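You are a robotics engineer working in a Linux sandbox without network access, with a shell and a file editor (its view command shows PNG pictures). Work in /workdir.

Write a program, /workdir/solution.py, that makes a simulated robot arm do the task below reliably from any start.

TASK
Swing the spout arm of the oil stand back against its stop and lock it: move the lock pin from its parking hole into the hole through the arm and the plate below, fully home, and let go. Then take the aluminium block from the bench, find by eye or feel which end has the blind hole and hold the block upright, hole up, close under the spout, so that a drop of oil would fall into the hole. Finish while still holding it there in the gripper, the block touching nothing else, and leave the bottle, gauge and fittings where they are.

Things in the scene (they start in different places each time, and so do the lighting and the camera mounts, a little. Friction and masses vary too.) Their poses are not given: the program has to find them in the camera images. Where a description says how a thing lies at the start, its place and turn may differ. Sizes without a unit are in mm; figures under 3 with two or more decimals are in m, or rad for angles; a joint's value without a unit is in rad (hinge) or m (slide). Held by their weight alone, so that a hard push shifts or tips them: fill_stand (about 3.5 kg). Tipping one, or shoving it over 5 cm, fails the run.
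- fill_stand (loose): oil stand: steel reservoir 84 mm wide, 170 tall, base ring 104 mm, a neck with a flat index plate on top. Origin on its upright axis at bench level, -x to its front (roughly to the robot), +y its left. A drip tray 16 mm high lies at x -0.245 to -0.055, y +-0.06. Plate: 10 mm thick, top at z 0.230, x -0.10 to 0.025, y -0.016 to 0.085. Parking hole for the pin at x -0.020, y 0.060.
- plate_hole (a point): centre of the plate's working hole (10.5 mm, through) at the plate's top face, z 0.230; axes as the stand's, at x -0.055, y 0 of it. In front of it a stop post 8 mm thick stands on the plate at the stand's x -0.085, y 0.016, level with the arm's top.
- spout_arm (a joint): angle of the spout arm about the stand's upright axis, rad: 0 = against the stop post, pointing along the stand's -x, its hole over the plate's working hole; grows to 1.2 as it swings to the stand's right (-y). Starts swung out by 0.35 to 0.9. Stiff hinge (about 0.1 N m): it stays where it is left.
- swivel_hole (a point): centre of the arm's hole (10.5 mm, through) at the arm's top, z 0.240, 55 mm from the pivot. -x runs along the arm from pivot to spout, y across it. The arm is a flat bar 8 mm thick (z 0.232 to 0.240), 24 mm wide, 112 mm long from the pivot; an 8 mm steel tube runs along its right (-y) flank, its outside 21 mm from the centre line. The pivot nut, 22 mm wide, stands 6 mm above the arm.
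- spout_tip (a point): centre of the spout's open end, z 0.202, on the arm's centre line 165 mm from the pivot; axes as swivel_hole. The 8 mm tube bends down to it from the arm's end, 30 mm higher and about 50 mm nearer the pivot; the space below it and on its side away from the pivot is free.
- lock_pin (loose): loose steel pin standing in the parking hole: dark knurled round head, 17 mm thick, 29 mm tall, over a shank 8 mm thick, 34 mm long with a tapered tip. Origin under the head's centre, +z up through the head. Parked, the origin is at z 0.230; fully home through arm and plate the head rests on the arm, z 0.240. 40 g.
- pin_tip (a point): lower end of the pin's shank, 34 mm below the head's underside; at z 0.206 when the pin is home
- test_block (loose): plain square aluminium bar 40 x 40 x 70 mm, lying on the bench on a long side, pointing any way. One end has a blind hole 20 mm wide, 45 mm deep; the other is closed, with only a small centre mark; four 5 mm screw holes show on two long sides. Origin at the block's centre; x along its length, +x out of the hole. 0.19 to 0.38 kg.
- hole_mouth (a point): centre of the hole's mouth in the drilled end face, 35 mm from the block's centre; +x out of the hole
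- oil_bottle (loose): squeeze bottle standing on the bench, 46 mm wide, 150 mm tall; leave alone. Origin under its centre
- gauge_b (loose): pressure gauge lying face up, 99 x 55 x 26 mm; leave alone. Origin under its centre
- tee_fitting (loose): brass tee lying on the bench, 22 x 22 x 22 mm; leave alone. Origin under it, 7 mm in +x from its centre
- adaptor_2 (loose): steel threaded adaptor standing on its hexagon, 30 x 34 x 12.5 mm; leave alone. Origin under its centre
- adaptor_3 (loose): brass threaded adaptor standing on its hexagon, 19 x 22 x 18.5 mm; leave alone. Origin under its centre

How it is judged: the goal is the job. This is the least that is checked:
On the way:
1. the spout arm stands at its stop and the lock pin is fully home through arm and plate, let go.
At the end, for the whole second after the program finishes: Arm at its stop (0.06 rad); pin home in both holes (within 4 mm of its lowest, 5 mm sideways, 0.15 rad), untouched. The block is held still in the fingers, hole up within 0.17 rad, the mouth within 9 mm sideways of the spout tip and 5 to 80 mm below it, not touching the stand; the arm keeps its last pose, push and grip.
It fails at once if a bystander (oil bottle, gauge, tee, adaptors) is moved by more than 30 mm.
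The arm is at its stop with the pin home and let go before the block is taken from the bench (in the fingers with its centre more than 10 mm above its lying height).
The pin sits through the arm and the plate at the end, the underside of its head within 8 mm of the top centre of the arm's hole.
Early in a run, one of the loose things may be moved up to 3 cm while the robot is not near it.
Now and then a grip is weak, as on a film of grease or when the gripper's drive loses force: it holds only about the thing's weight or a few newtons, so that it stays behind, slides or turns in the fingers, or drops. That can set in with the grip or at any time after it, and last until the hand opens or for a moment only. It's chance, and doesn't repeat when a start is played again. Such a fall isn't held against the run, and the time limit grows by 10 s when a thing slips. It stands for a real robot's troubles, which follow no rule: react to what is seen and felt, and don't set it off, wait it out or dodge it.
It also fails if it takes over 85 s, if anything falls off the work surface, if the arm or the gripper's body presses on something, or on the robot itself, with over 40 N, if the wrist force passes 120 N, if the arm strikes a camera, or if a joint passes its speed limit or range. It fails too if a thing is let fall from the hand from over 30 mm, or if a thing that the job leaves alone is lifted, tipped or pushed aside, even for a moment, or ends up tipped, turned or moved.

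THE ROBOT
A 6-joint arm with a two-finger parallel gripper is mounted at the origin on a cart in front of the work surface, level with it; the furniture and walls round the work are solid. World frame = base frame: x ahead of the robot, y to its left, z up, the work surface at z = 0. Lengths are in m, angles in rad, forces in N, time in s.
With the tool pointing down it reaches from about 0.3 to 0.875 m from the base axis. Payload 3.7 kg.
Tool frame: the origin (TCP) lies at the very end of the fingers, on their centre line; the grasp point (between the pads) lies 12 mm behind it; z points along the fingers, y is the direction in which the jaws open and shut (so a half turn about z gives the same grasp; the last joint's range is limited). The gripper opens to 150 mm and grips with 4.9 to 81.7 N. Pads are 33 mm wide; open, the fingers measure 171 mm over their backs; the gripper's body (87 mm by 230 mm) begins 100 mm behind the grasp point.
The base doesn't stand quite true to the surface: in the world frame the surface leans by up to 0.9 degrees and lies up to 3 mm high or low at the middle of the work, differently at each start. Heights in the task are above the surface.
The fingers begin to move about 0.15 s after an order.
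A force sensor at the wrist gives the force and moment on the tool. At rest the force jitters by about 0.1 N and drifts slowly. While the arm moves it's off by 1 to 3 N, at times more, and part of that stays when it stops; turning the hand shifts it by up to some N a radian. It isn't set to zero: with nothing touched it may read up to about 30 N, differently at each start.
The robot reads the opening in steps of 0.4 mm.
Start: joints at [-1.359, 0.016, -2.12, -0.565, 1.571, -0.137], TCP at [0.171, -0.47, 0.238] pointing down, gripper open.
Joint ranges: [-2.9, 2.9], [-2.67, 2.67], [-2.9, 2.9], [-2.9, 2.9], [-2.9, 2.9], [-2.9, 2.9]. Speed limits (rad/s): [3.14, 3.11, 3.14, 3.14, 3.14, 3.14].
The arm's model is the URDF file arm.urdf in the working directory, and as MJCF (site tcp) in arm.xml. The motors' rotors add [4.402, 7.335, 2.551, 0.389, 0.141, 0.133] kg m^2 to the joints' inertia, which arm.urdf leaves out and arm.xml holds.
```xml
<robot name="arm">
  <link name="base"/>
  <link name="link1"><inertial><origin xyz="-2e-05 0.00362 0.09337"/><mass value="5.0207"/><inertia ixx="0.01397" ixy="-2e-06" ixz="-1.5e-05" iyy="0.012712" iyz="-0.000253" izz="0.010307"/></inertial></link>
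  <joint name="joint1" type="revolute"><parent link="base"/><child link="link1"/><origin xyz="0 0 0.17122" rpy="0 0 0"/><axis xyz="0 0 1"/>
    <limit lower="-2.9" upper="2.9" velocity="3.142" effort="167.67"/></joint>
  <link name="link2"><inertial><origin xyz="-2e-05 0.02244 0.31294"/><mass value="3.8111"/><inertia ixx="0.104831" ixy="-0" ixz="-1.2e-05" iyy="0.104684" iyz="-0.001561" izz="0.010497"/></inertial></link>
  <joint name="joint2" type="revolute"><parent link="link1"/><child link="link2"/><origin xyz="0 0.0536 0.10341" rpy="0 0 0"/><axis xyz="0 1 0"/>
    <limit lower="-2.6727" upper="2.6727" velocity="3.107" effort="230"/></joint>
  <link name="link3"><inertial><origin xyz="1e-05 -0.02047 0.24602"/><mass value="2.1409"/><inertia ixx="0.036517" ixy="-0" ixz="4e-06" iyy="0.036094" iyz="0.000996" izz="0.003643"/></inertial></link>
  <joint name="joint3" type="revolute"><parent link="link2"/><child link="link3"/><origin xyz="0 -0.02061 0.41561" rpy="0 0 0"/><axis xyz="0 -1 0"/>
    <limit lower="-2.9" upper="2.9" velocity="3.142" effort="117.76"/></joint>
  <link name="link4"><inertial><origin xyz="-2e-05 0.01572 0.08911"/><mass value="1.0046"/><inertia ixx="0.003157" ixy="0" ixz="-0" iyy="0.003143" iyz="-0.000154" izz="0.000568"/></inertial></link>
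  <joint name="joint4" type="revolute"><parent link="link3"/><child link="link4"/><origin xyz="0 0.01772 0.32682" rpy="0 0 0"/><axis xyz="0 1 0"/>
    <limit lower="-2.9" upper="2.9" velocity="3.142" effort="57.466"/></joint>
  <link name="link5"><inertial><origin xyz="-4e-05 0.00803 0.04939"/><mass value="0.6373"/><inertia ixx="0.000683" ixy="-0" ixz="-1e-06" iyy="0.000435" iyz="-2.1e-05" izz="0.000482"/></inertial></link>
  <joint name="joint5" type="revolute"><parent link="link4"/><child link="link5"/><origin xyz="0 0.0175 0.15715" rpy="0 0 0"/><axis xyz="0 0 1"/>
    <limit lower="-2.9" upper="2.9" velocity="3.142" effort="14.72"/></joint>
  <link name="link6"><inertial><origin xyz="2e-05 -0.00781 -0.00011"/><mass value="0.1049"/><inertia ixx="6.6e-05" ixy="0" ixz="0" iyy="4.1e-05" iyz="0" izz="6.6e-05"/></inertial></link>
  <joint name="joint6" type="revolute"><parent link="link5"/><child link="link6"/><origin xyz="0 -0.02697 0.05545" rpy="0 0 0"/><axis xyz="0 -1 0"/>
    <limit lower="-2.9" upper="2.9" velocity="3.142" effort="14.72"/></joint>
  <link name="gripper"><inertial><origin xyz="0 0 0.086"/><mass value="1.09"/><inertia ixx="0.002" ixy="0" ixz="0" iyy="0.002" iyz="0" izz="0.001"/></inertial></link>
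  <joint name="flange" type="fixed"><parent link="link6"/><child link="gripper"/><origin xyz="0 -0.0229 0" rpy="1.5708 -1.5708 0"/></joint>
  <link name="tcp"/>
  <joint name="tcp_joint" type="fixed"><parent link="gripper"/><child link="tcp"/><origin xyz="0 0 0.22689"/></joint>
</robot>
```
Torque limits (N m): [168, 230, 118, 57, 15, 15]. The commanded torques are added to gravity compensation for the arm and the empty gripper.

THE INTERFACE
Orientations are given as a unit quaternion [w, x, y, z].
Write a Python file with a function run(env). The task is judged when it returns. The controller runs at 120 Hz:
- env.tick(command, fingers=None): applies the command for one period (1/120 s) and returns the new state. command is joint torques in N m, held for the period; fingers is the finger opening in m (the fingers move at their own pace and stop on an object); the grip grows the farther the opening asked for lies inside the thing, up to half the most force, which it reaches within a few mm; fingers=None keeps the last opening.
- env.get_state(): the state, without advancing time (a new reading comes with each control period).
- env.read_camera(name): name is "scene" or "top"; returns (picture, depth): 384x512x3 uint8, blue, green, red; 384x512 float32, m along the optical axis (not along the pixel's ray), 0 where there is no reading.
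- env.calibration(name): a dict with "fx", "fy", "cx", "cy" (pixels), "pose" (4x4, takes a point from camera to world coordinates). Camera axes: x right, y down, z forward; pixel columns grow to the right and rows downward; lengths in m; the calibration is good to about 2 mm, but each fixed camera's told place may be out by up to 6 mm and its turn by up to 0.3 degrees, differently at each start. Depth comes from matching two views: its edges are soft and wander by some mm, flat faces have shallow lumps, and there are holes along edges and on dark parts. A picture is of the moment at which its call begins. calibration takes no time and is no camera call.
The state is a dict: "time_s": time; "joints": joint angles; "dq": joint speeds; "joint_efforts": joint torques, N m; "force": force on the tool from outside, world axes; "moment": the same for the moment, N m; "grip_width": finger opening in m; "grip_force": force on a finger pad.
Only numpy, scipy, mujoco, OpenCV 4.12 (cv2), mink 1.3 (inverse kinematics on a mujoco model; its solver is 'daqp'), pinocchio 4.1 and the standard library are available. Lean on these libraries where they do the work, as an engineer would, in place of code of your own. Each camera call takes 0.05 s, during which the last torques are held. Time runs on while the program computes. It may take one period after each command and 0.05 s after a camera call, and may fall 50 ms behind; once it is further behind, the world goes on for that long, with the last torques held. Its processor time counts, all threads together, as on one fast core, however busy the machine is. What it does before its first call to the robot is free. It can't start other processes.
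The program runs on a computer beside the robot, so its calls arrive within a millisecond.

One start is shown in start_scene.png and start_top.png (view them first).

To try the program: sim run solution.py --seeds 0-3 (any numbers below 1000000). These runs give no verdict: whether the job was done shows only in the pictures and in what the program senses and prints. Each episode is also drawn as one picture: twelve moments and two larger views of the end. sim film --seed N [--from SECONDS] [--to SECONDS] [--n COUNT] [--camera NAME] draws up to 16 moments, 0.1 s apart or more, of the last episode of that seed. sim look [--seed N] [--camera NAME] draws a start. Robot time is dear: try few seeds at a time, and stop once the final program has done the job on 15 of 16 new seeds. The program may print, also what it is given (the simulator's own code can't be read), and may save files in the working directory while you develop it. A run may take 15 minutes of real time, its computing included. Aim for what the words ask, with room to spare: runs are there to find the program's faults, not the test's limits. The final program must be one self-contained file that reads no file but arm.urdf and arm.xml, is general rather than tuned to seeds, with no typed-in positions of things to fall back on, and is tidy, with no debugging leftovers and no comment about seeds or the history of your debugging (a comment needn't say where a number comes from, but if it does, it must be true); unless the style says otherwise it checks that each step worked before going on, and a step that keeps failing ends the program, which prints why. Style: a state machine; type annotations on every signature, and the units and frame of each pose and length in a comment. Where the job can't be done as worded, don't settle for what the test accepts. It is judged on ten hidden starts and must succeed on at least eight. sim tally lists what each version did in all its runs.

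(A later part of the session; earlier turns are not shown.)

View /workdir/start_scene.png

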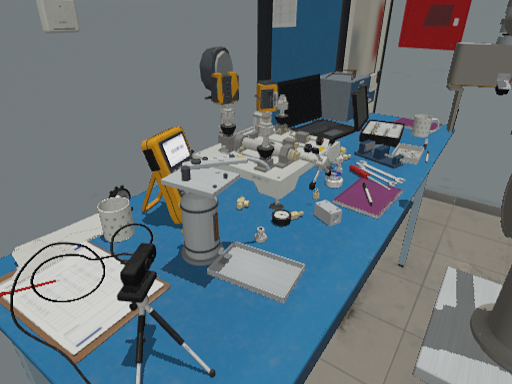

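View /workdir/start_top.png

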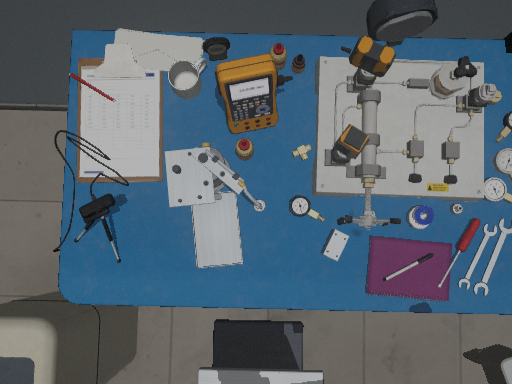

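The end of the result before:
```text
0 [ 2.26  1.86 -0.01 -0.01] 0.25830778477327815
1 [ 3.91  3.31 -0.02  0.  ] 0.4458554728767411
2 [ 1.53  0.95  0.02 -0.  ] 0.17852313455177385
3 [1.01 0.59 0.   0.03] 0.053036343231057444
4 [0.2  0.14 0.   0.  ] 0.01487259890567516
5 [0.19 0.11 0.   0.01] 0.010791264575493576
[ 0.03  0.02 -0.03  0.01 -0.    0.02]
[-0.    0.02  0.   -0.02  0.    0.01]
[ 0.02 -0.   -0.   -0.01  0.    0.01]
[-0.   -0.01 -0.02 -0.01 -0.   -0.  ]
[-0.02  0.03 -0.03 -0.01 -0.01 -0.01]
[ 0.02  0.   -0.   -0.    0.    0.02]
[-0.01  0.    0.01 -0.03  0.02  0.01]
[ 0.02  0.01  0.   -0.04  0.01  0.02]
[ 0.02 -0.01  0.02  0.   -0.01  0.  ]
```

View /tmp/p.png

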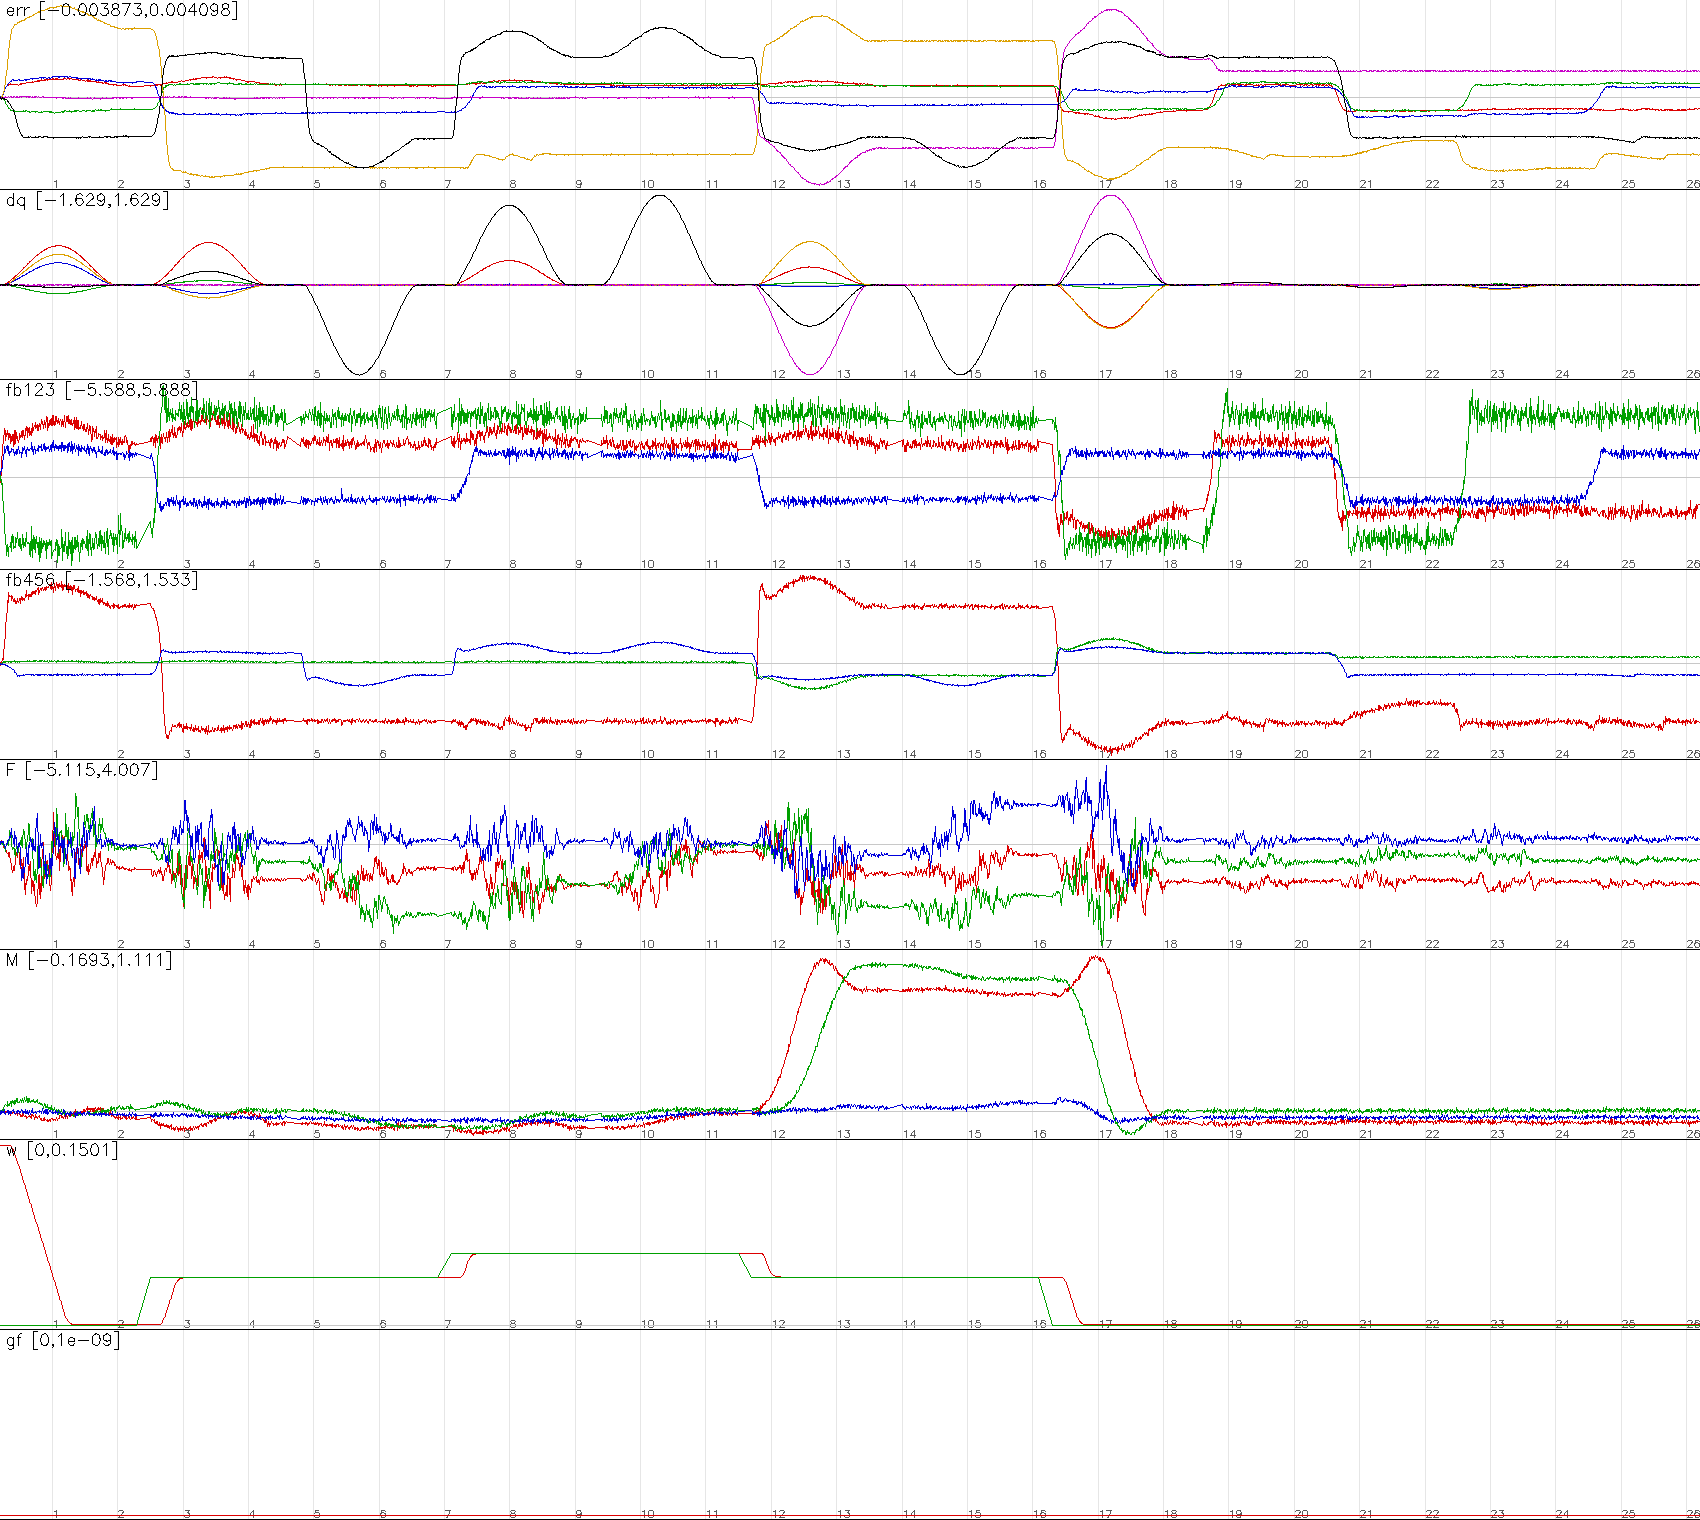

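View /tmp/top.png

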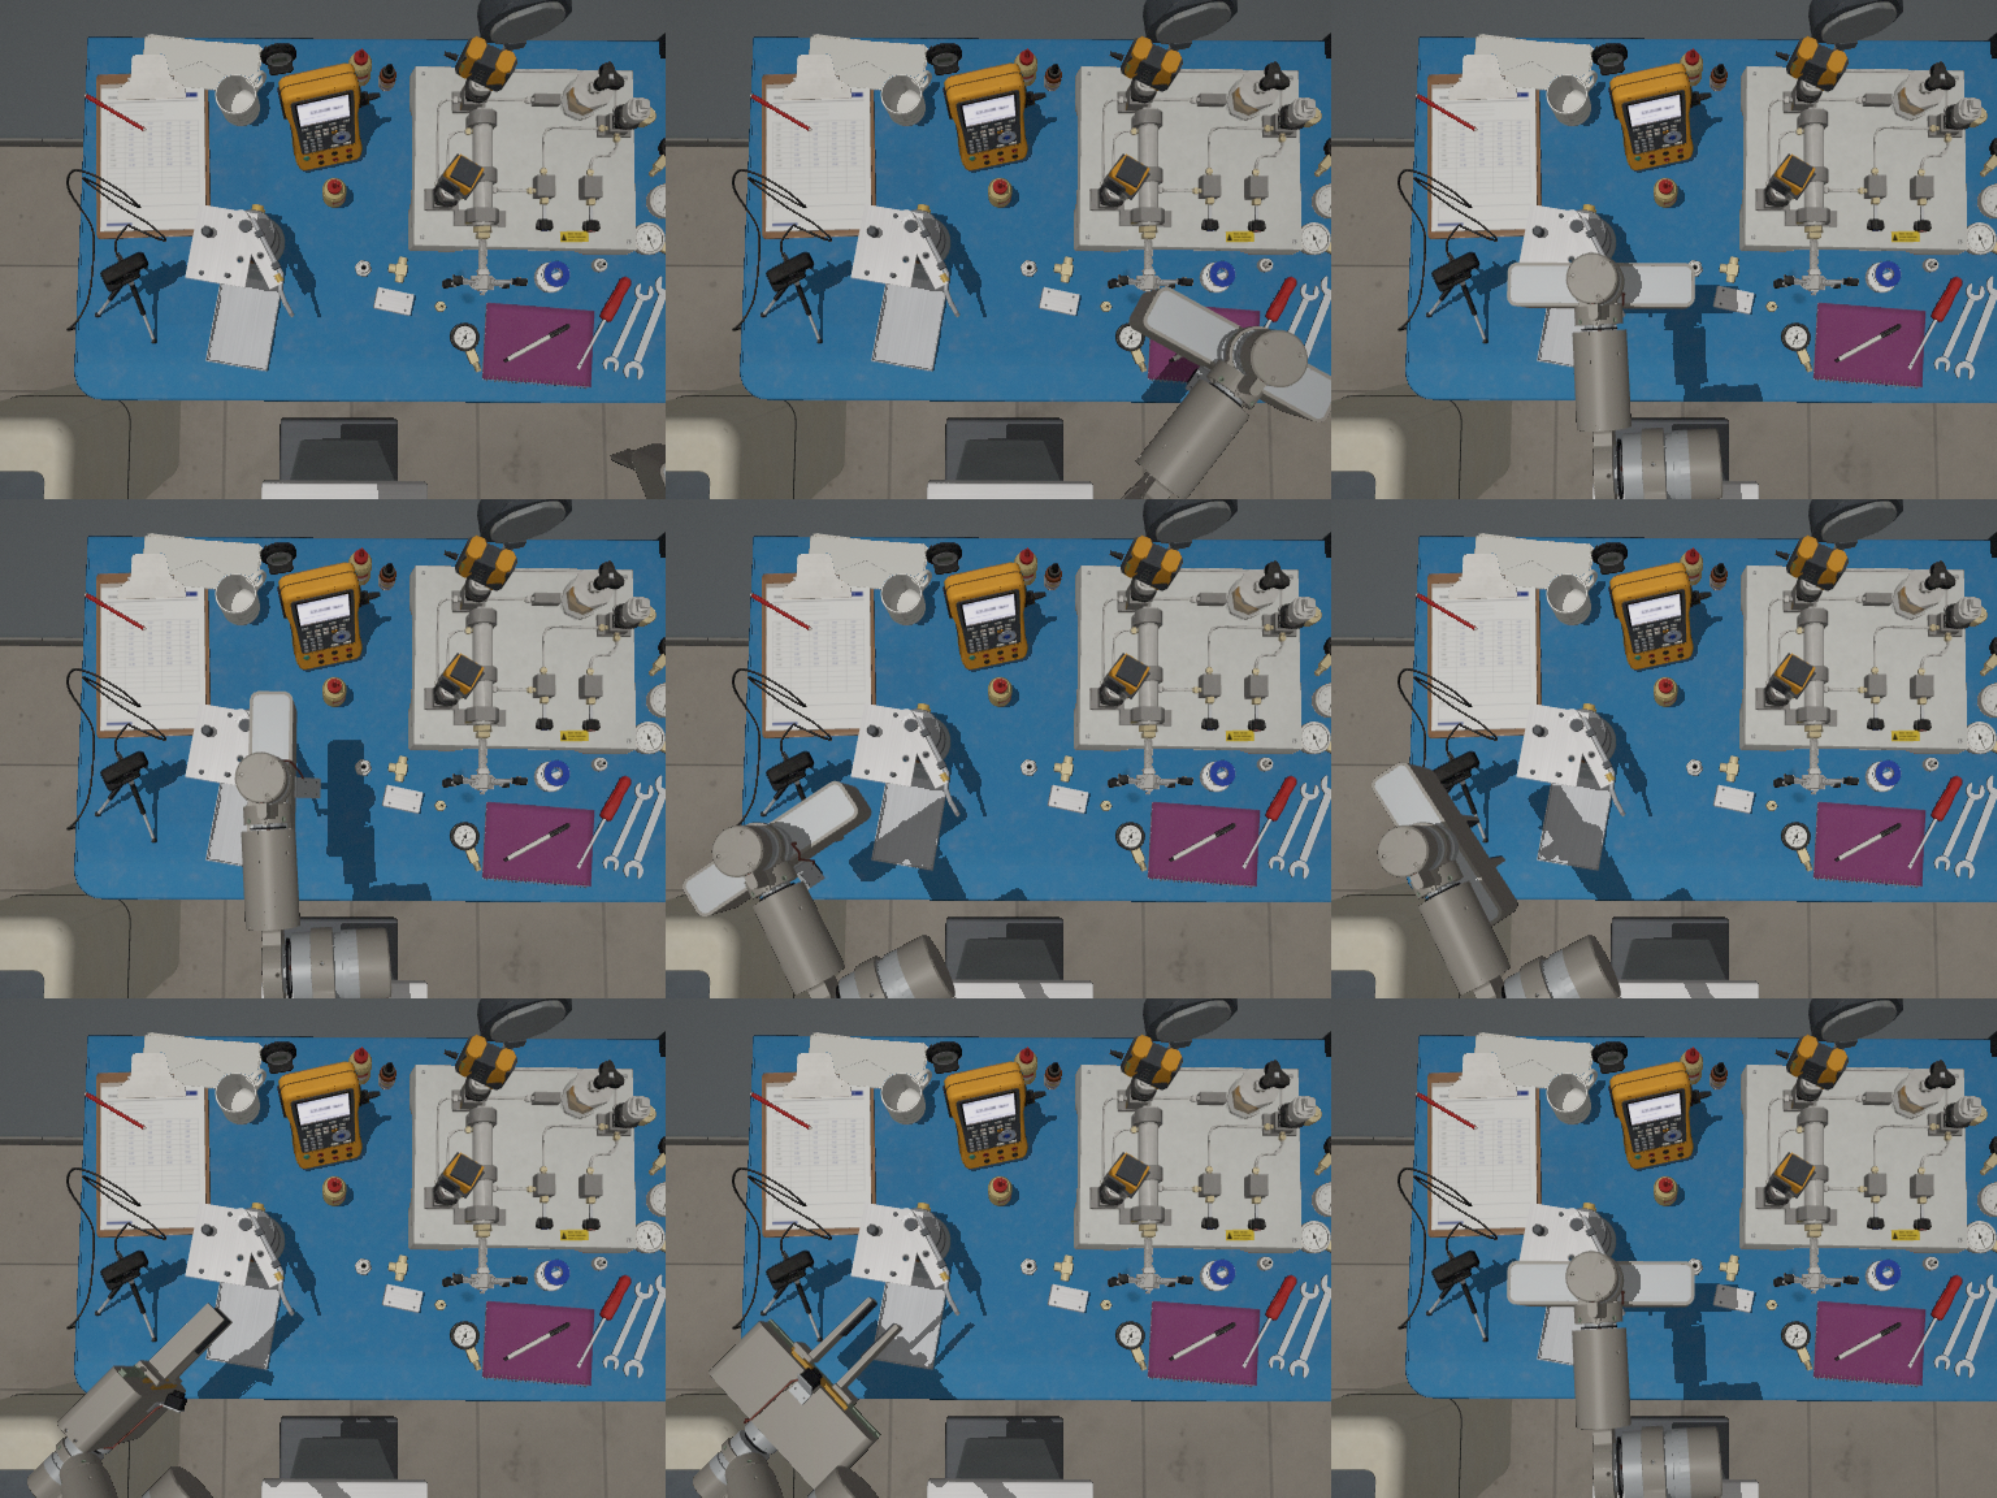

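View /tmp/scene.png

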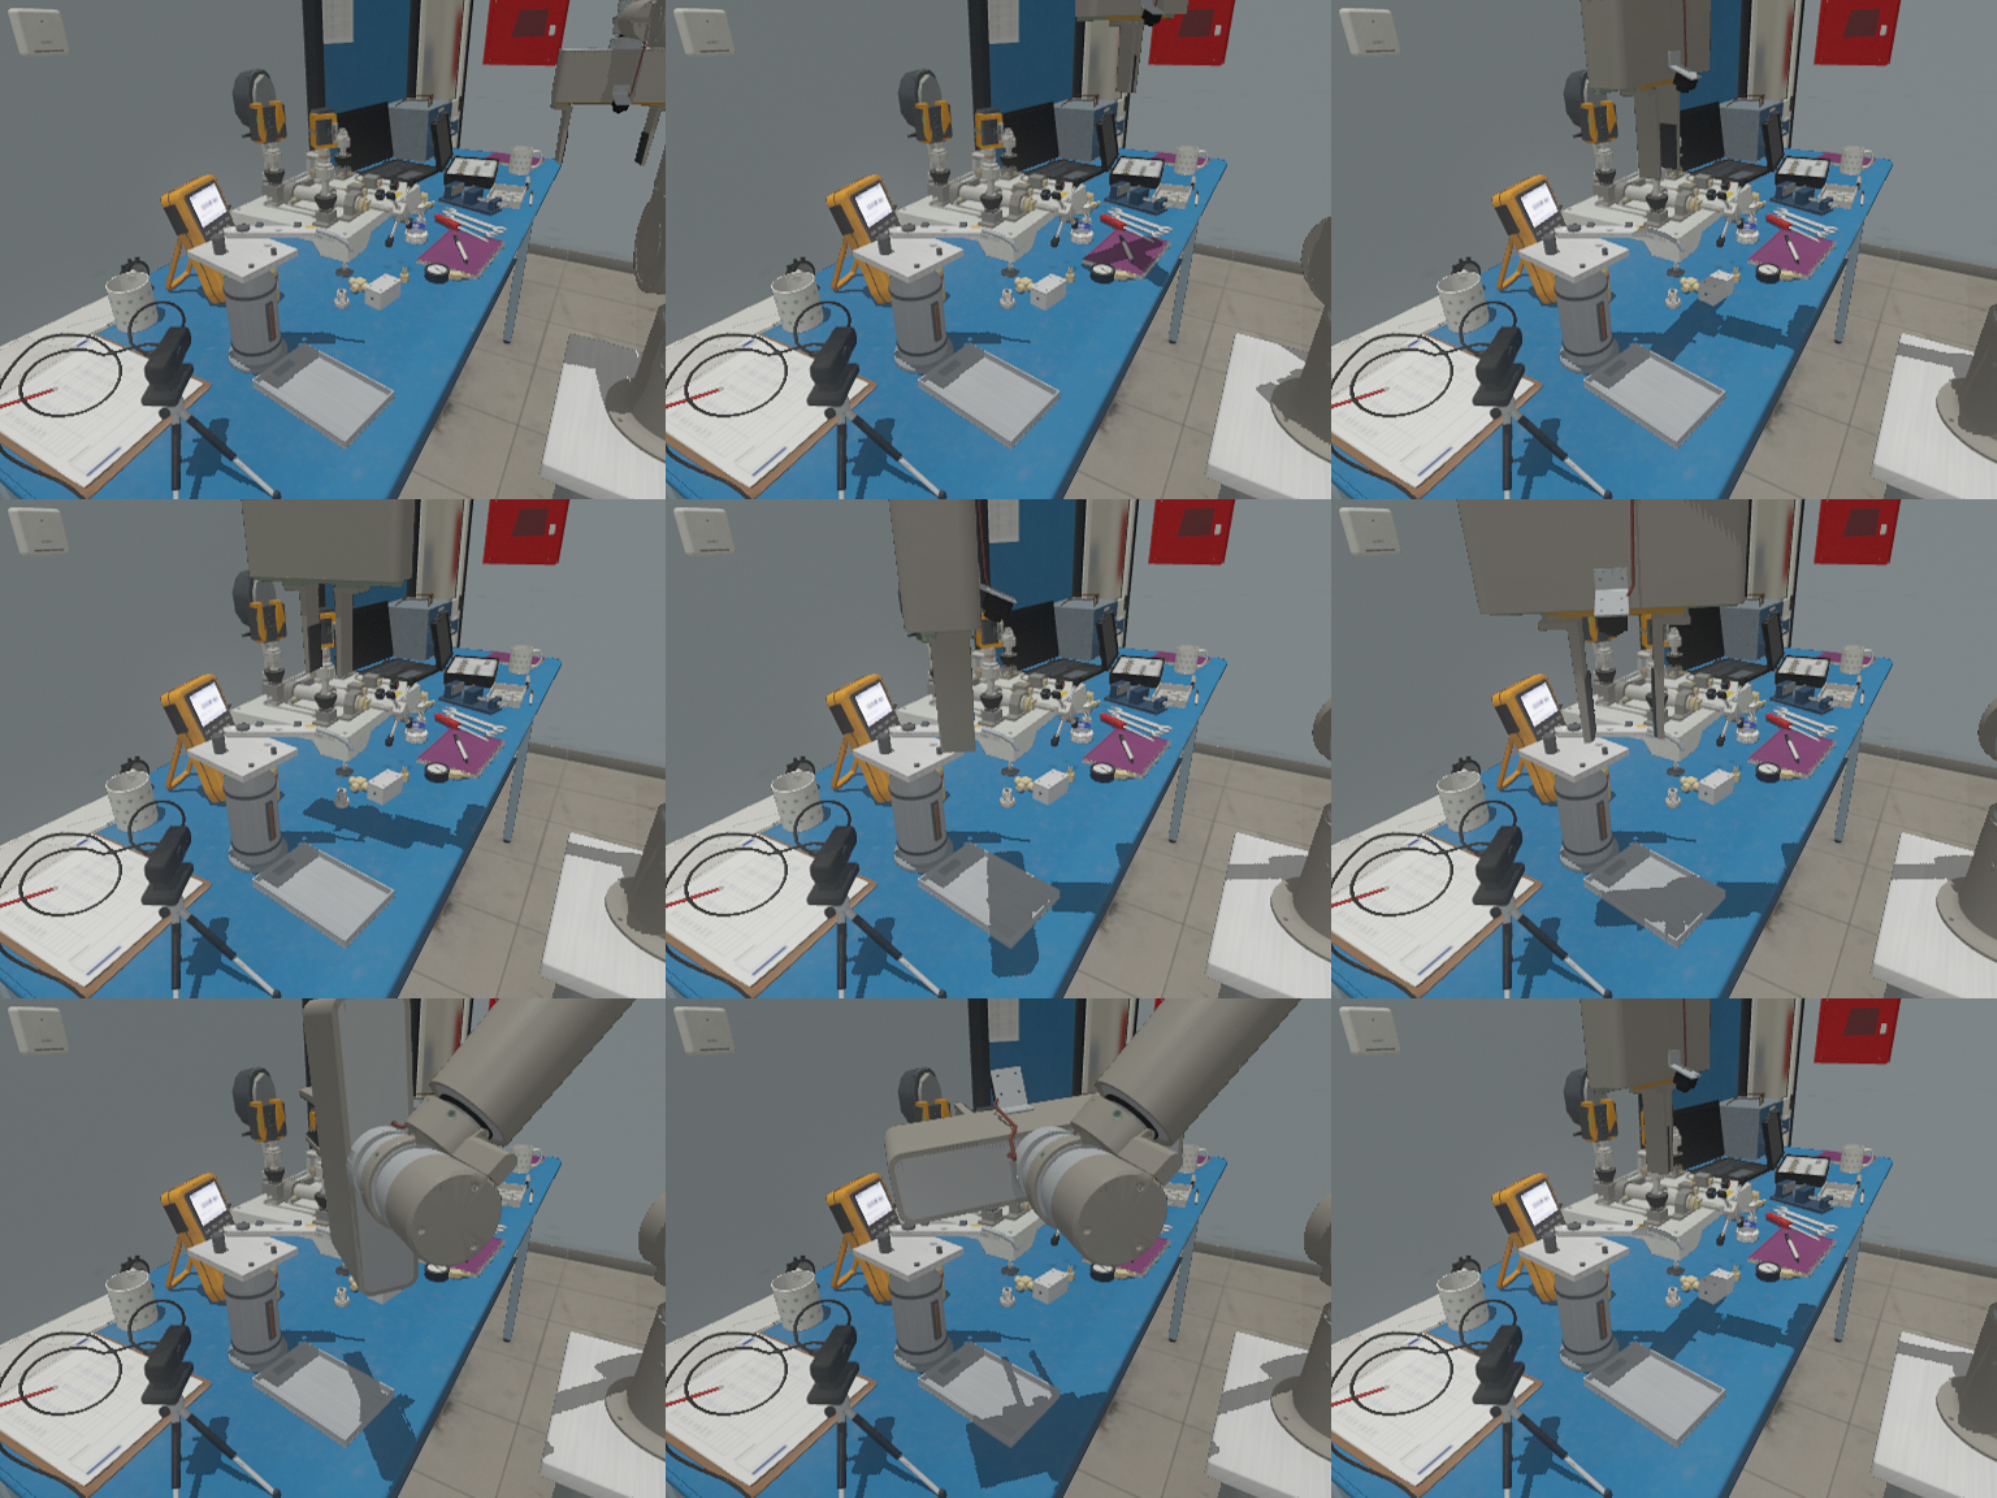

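```bash
cd /workdir; cat > dev/a2.py <<'E'
import pickle,numpy as np,cv2,mujoco
o=pickle.load(open('data/exp1.pkl','rb'))
m=mujoco.MjModel.from_xml_path('arm.xml'); d=mujoco.MjData(m)
def cloud(c,z):
    v,u=np.mgrid[:384,:512]; P=np.stack([(u-c['cx'])/c['fx']*z,(v-c['cy'])/c['fy']*z,z],-1)
    return P@c['pose'][:3,:3].T+c['pose'][:3,3]
def draw(P,C,a,b,lo,S=2500,N=(900,660)):
    im=np.full(N+(3,),255,'u1')
    for k in np.arange(-.6,.6,.02 if S>2000 else .05):
        x=int((k-lo[0])*S); y=int((k-lo[1])*S); cv2.line(im,(x,0),(x,N[0]),(255,220,200)); cv2.line(im,(0,y),(N[1],y),(255,220,200)); cv2.putText(im,'%d'%round(k*1e3),(x,10),0,.35,0); cv2.putText(im,'%d'%round(k*1e3),(0,y),0,.35,0)
    for p,c in zip(P,C): cv2.circle(im,(int((p[a]-lo[0])*S),int((p[b]-lo[1])*S)),1,[int(x) for x in c],-1)
    return im
def collect(n,frame):
    PP=[];CC=[]
    for f in o['f'][1:]:
        d.qpos[:]=f['s']['joints']; mujoco.mj_kinematics(m,d); im,z=f[n][0]; z0=o['f'][0][n][0][1]
        W=cloud(o[n],z); k=(z>0)&(z<z0-.03)&(W[...,2]>.28); k=cv2.erode(k.astype('u1'),np.ones((3,3)))>0
        p,R=frame(); PP.append((W[k]-p)@R.reshape(3,3)); CC.append(im[k])
    return np.vstack(PP),np.vstack(CC)
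rows=[]
for n in ('top','scene'):
    P,C=collect(n,lambda:(d.site_xpos[0],d.site_xmat[0])); k=P[:,2]>-.22
    rows.append(np.hstack([draw(P,C,0,2,(-.13,-.34)),draw(P,C,1,2,(-.13,-.34)),draw(P[k],C[k],0,1,(-.13,-.18))]))
cv2.imwrite('/tmp/g.png',np.vstack(rows))
rows=[]
for b in (3,4,5):
    A=[collect(n,lambda:(d.xpos[b],d.xmat[b])) for n in ('top','scene')]; P=np.vstack([a[0] for a in A]); C=np.vstack([a[1] for a in A])
    rows+= [draw(P,C,0,2,(-.16,-.12),1000,(600,320)),draw(P,C,1,2,(-.16,-.12),1000,(600,320))]
cv2.imwrite('/tmp/g2.png',np.hstack(rows))
cv2.imwrite('/tmp/g3.png',np.hstack([cv2.resize(o['f'][2]['top'][0][0][150:290,120:300],None,fx=5,fy=5,interpolation=0),cv2.resize(o['f'][7]['top'][0][0][215:355,20:200],None,fx=5,fy=5,interpolation=0)]))
E
python dev/a2.py
```

View /tmp/g.png

View /tmp/g2.png

View /tmp/g3.png

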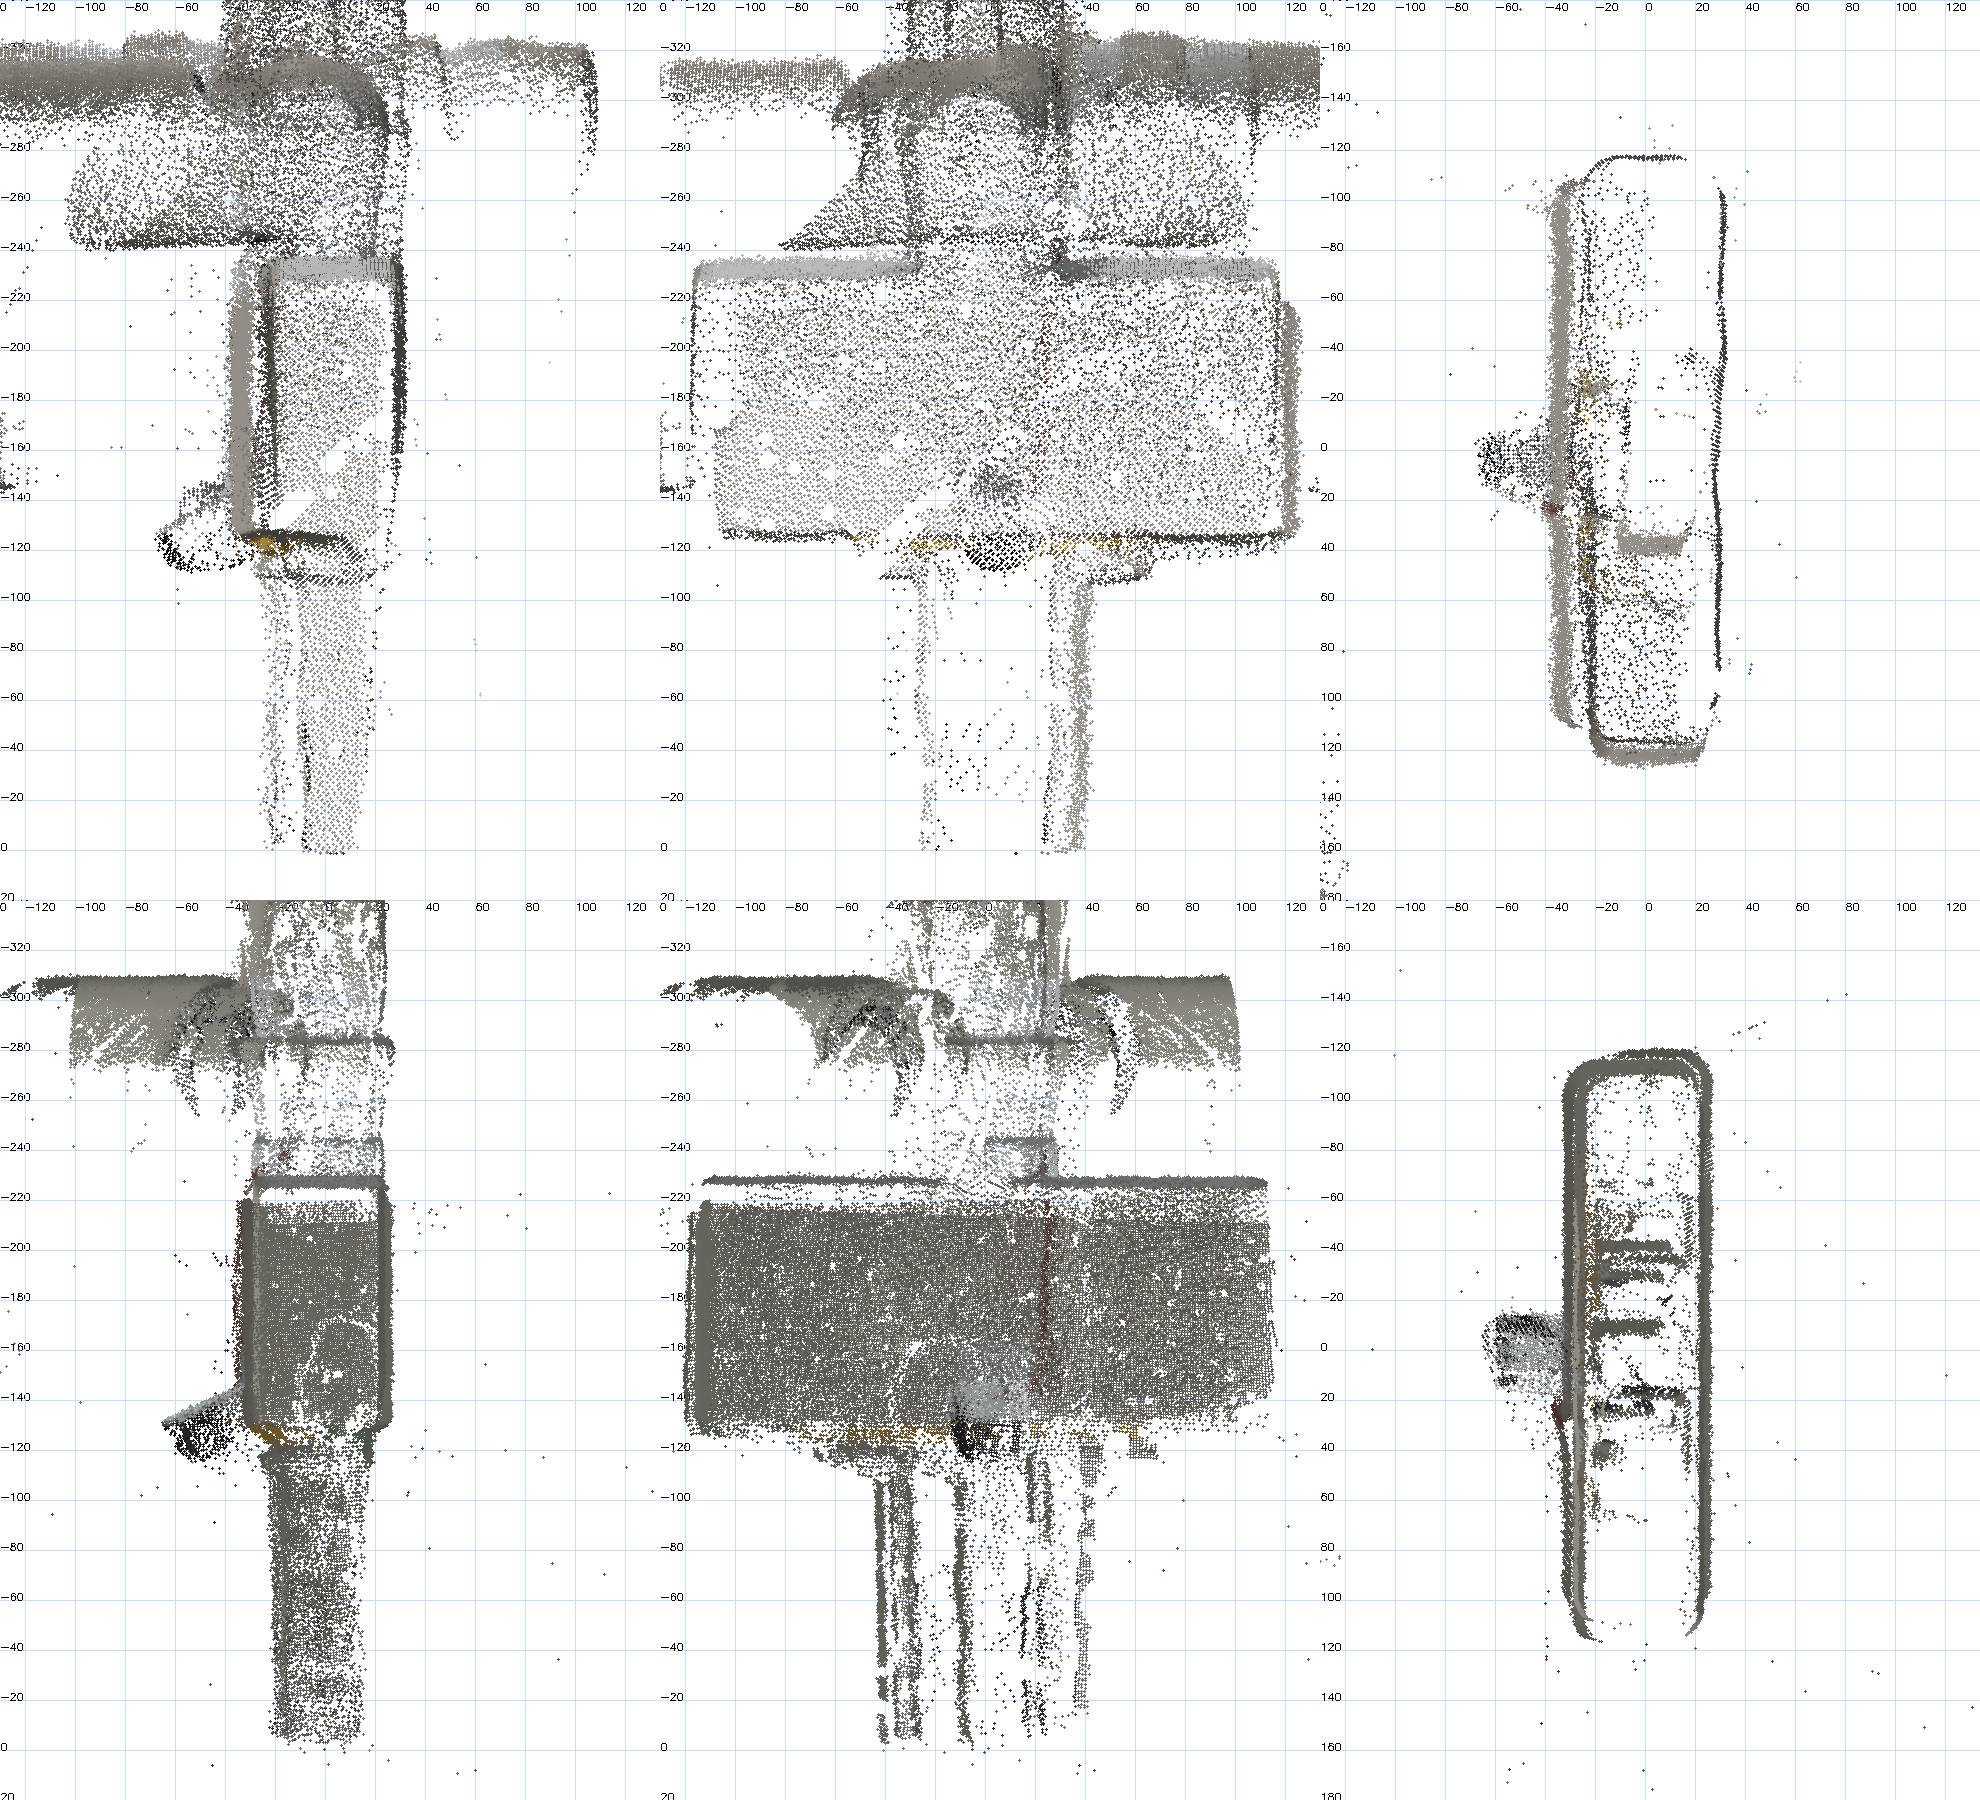

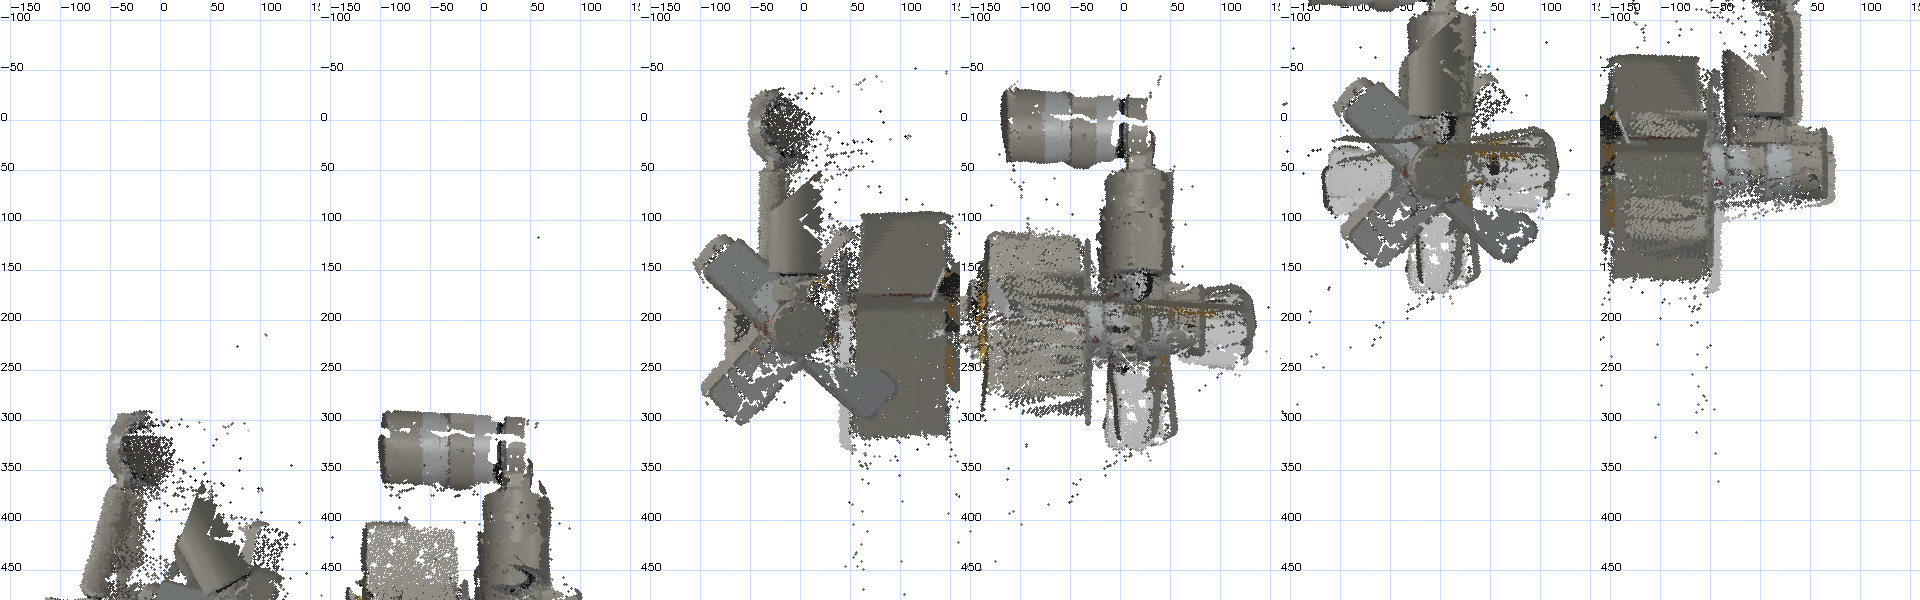

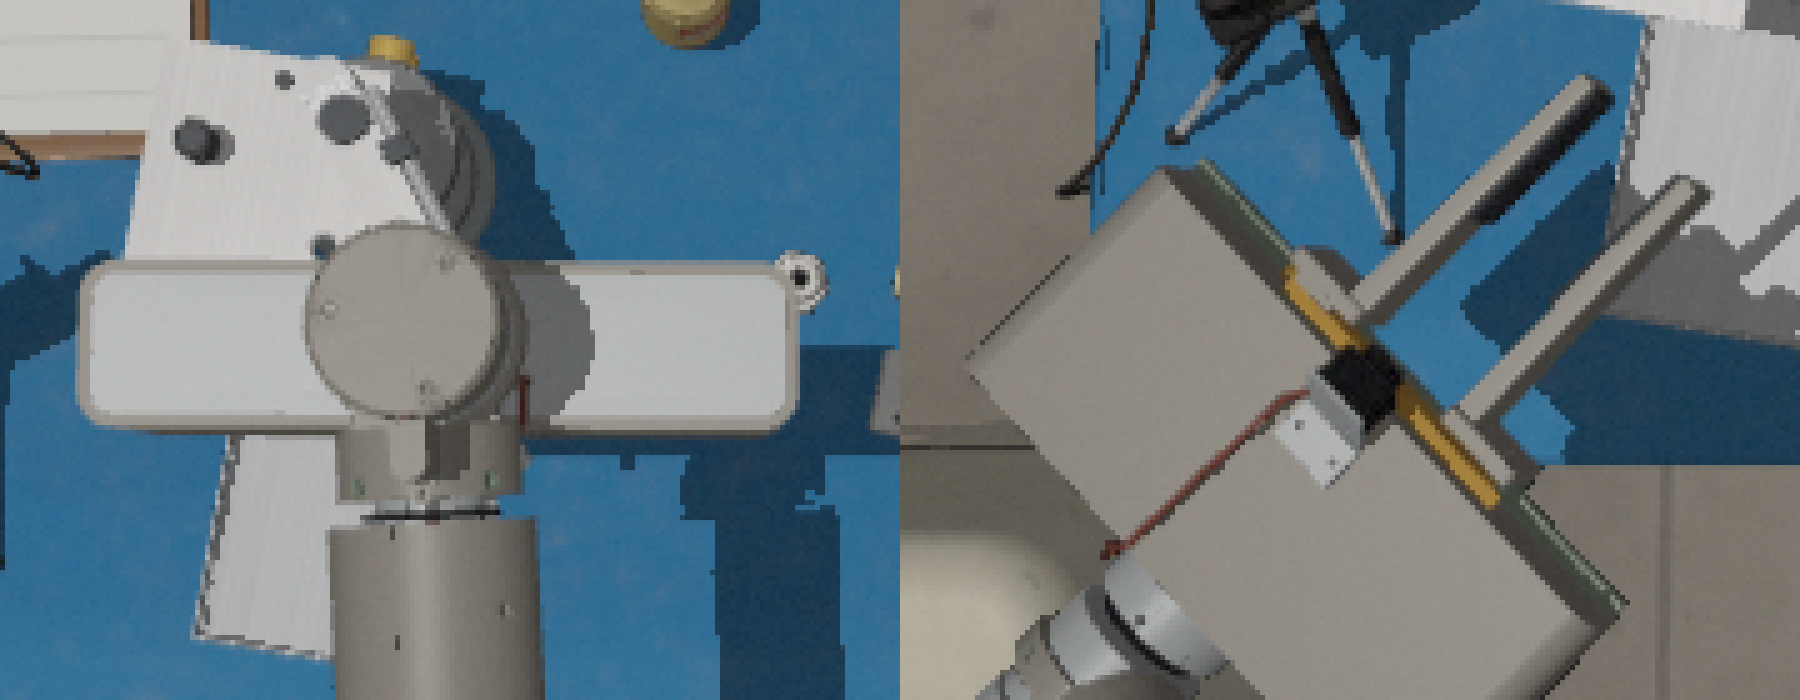

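```bash
cd /workdir; cat > dev/a3.py <<'E'
import pickle,numpy as np,cv2,mujoco
from scipy import ndimage,optimize
from scipy.spatial.transform import Rotation as Ro
o=pickle.load(open('data/exp1.pkl','rb'))
m=mujoco.MjModel.from_xml_path('arm.xml'); d=mujoco.MjData(m); c=o['top']
def cloud(c,z):
    v,u=np.mgrid[:384,:512]; P=np.stack([(u-c['cx'])/c['fx']*z,(v-c['cy'])/c['fy']*z,z],-1)
    return P@c['pose'][:3,:3].T+c['pose'][:3,3]
def samp(im,P):
    Q=(P-c['pose'][:3,3])@c['pose'][:3,:3]; return ndimage.map_coordinates(im,[Q[:,1]/Q[:,2]*c['fy']+c['cy'],Q[:,0]/Q[:,2]*c['fx']+c['cx']],order=1)
for k in (2,4,8,3):
    f=o['f'][k]; d.qpos[:]=f['s']['joints']; mujoco.mj_kinematics(m,d); p=d.site_xpos[0].copy(); R=d.site_xmat[0].reshape(3,3).copy(); im=f['top'][0][0][...,0].astype(float)
    def sc(x):
        a,b=x[3:]/1e3; E=[];N=[]
        for s in (1,-1):
            for y in np.r_[np.linspace(.05,.1,12),-np.linspace(.05,.1,12)]: E.append([s*a,y,-.227]);N.append([s,0,0])
            for xx in np.linspace(-.014,.014,14): E.append([xx,s*b,-.227]);N.append([0,s,0])
        E=np.array(E);N=np.array(N); RR=Ro.from_euler('z',x[2]/100).as_matrix()@R; t=p+[x[0]/1e3,x[1]/1e3,.005]
        return -(samp(im,(E-.001*N)@RR.T+t)-samp(im,(E+.001*N)@RR.T+t)).mean()
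    x0=min(([i,j,0,22,111] for i in range(-10,11) for j in range(-10,11)),key=lambda x:sc(np.array(x,float)))
    r=optimize.minimize(sc,x0,method='Nelder-Mead',options=dict(initial_simplex=np.vstack([x0,x0+np.eye(5)*.7]))); print(k,p.round(3),r.x.round(2),r.fun)
o2=[]
for i in range(6):
    D=pickle.load(open(f'data/s{i}.pkl','rb')); Z=np.array([f['top'][1] for f in D['f']]); z=Z.sum(0)/np.maximum((Z>0).sum(0),1); P=cloud(D['top'],z); im=D['f'][0]['top'][0].astype(float)
    k=(im[...,0]>1.6*im[...,2])&(abs(P[...,2])<.03)&(z>0); A=np.c_[P[k][:,:2],np.ones(k.sum())]; co=np.linalg.lstsq(A,P[k][:,2])[0]; h=P[...,2]-P[...,:2]@co[:2]-co[2]; print(co,h[k].std())
    o2.append(cv2.resize(cv2.applyColorMap(np.clip((h+.01)/.055*255,0,255).astype('u1'),cv2.COLORMAP_TURBO)[100:320,80:410],None,fx=2,fy=2,interpolation=0))
cv2.imwrite('/tmp/h.png',np.vstack([np.hstack(o2[:3]),np.hstack(o2[3:])]))
E
python dev/a3.py
```

View /tmp/h.png

```text
2 [0.499 0.1   0.33 ] [ 4.2000e+00  5.0000e-01 -1.1000e-01  2.2300e+01  1.1025e+02] -36.80412808950612
4 [0.419 0.299 0.33 ] [  1.8   -5.1   -0.44  21.06 112.43] -34.87929907018887
8 [0.499 0.1   0.329] [  4.23   0.17  -0.22  22.43 110.42] -34.69977942998545
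3 [0.499 0.1   0.33 ] [ 4.3000e+00 -4.5200e+00  4.0000e-02  2.2140e+01  1.1061e+02] -18.293861263108887
[6.55342973e-05 7.43557418e-03 1.07683275e-02] 0.004473137131302746
[-0.00995903  0.00128237  0.00320758] 0.005324277892481226
[0.00618394 0.01075329 0.00382458] 0.004687723009287281
[ 0.01481137 -0.00085507 -0.00613235] 0.004597174374268461
[-0.00881271 -0.00325948 -0.00063682] 0.005523767056592278
[ 0.00119328  0.01103095 -0.00021749] 0.005152178212334301
```

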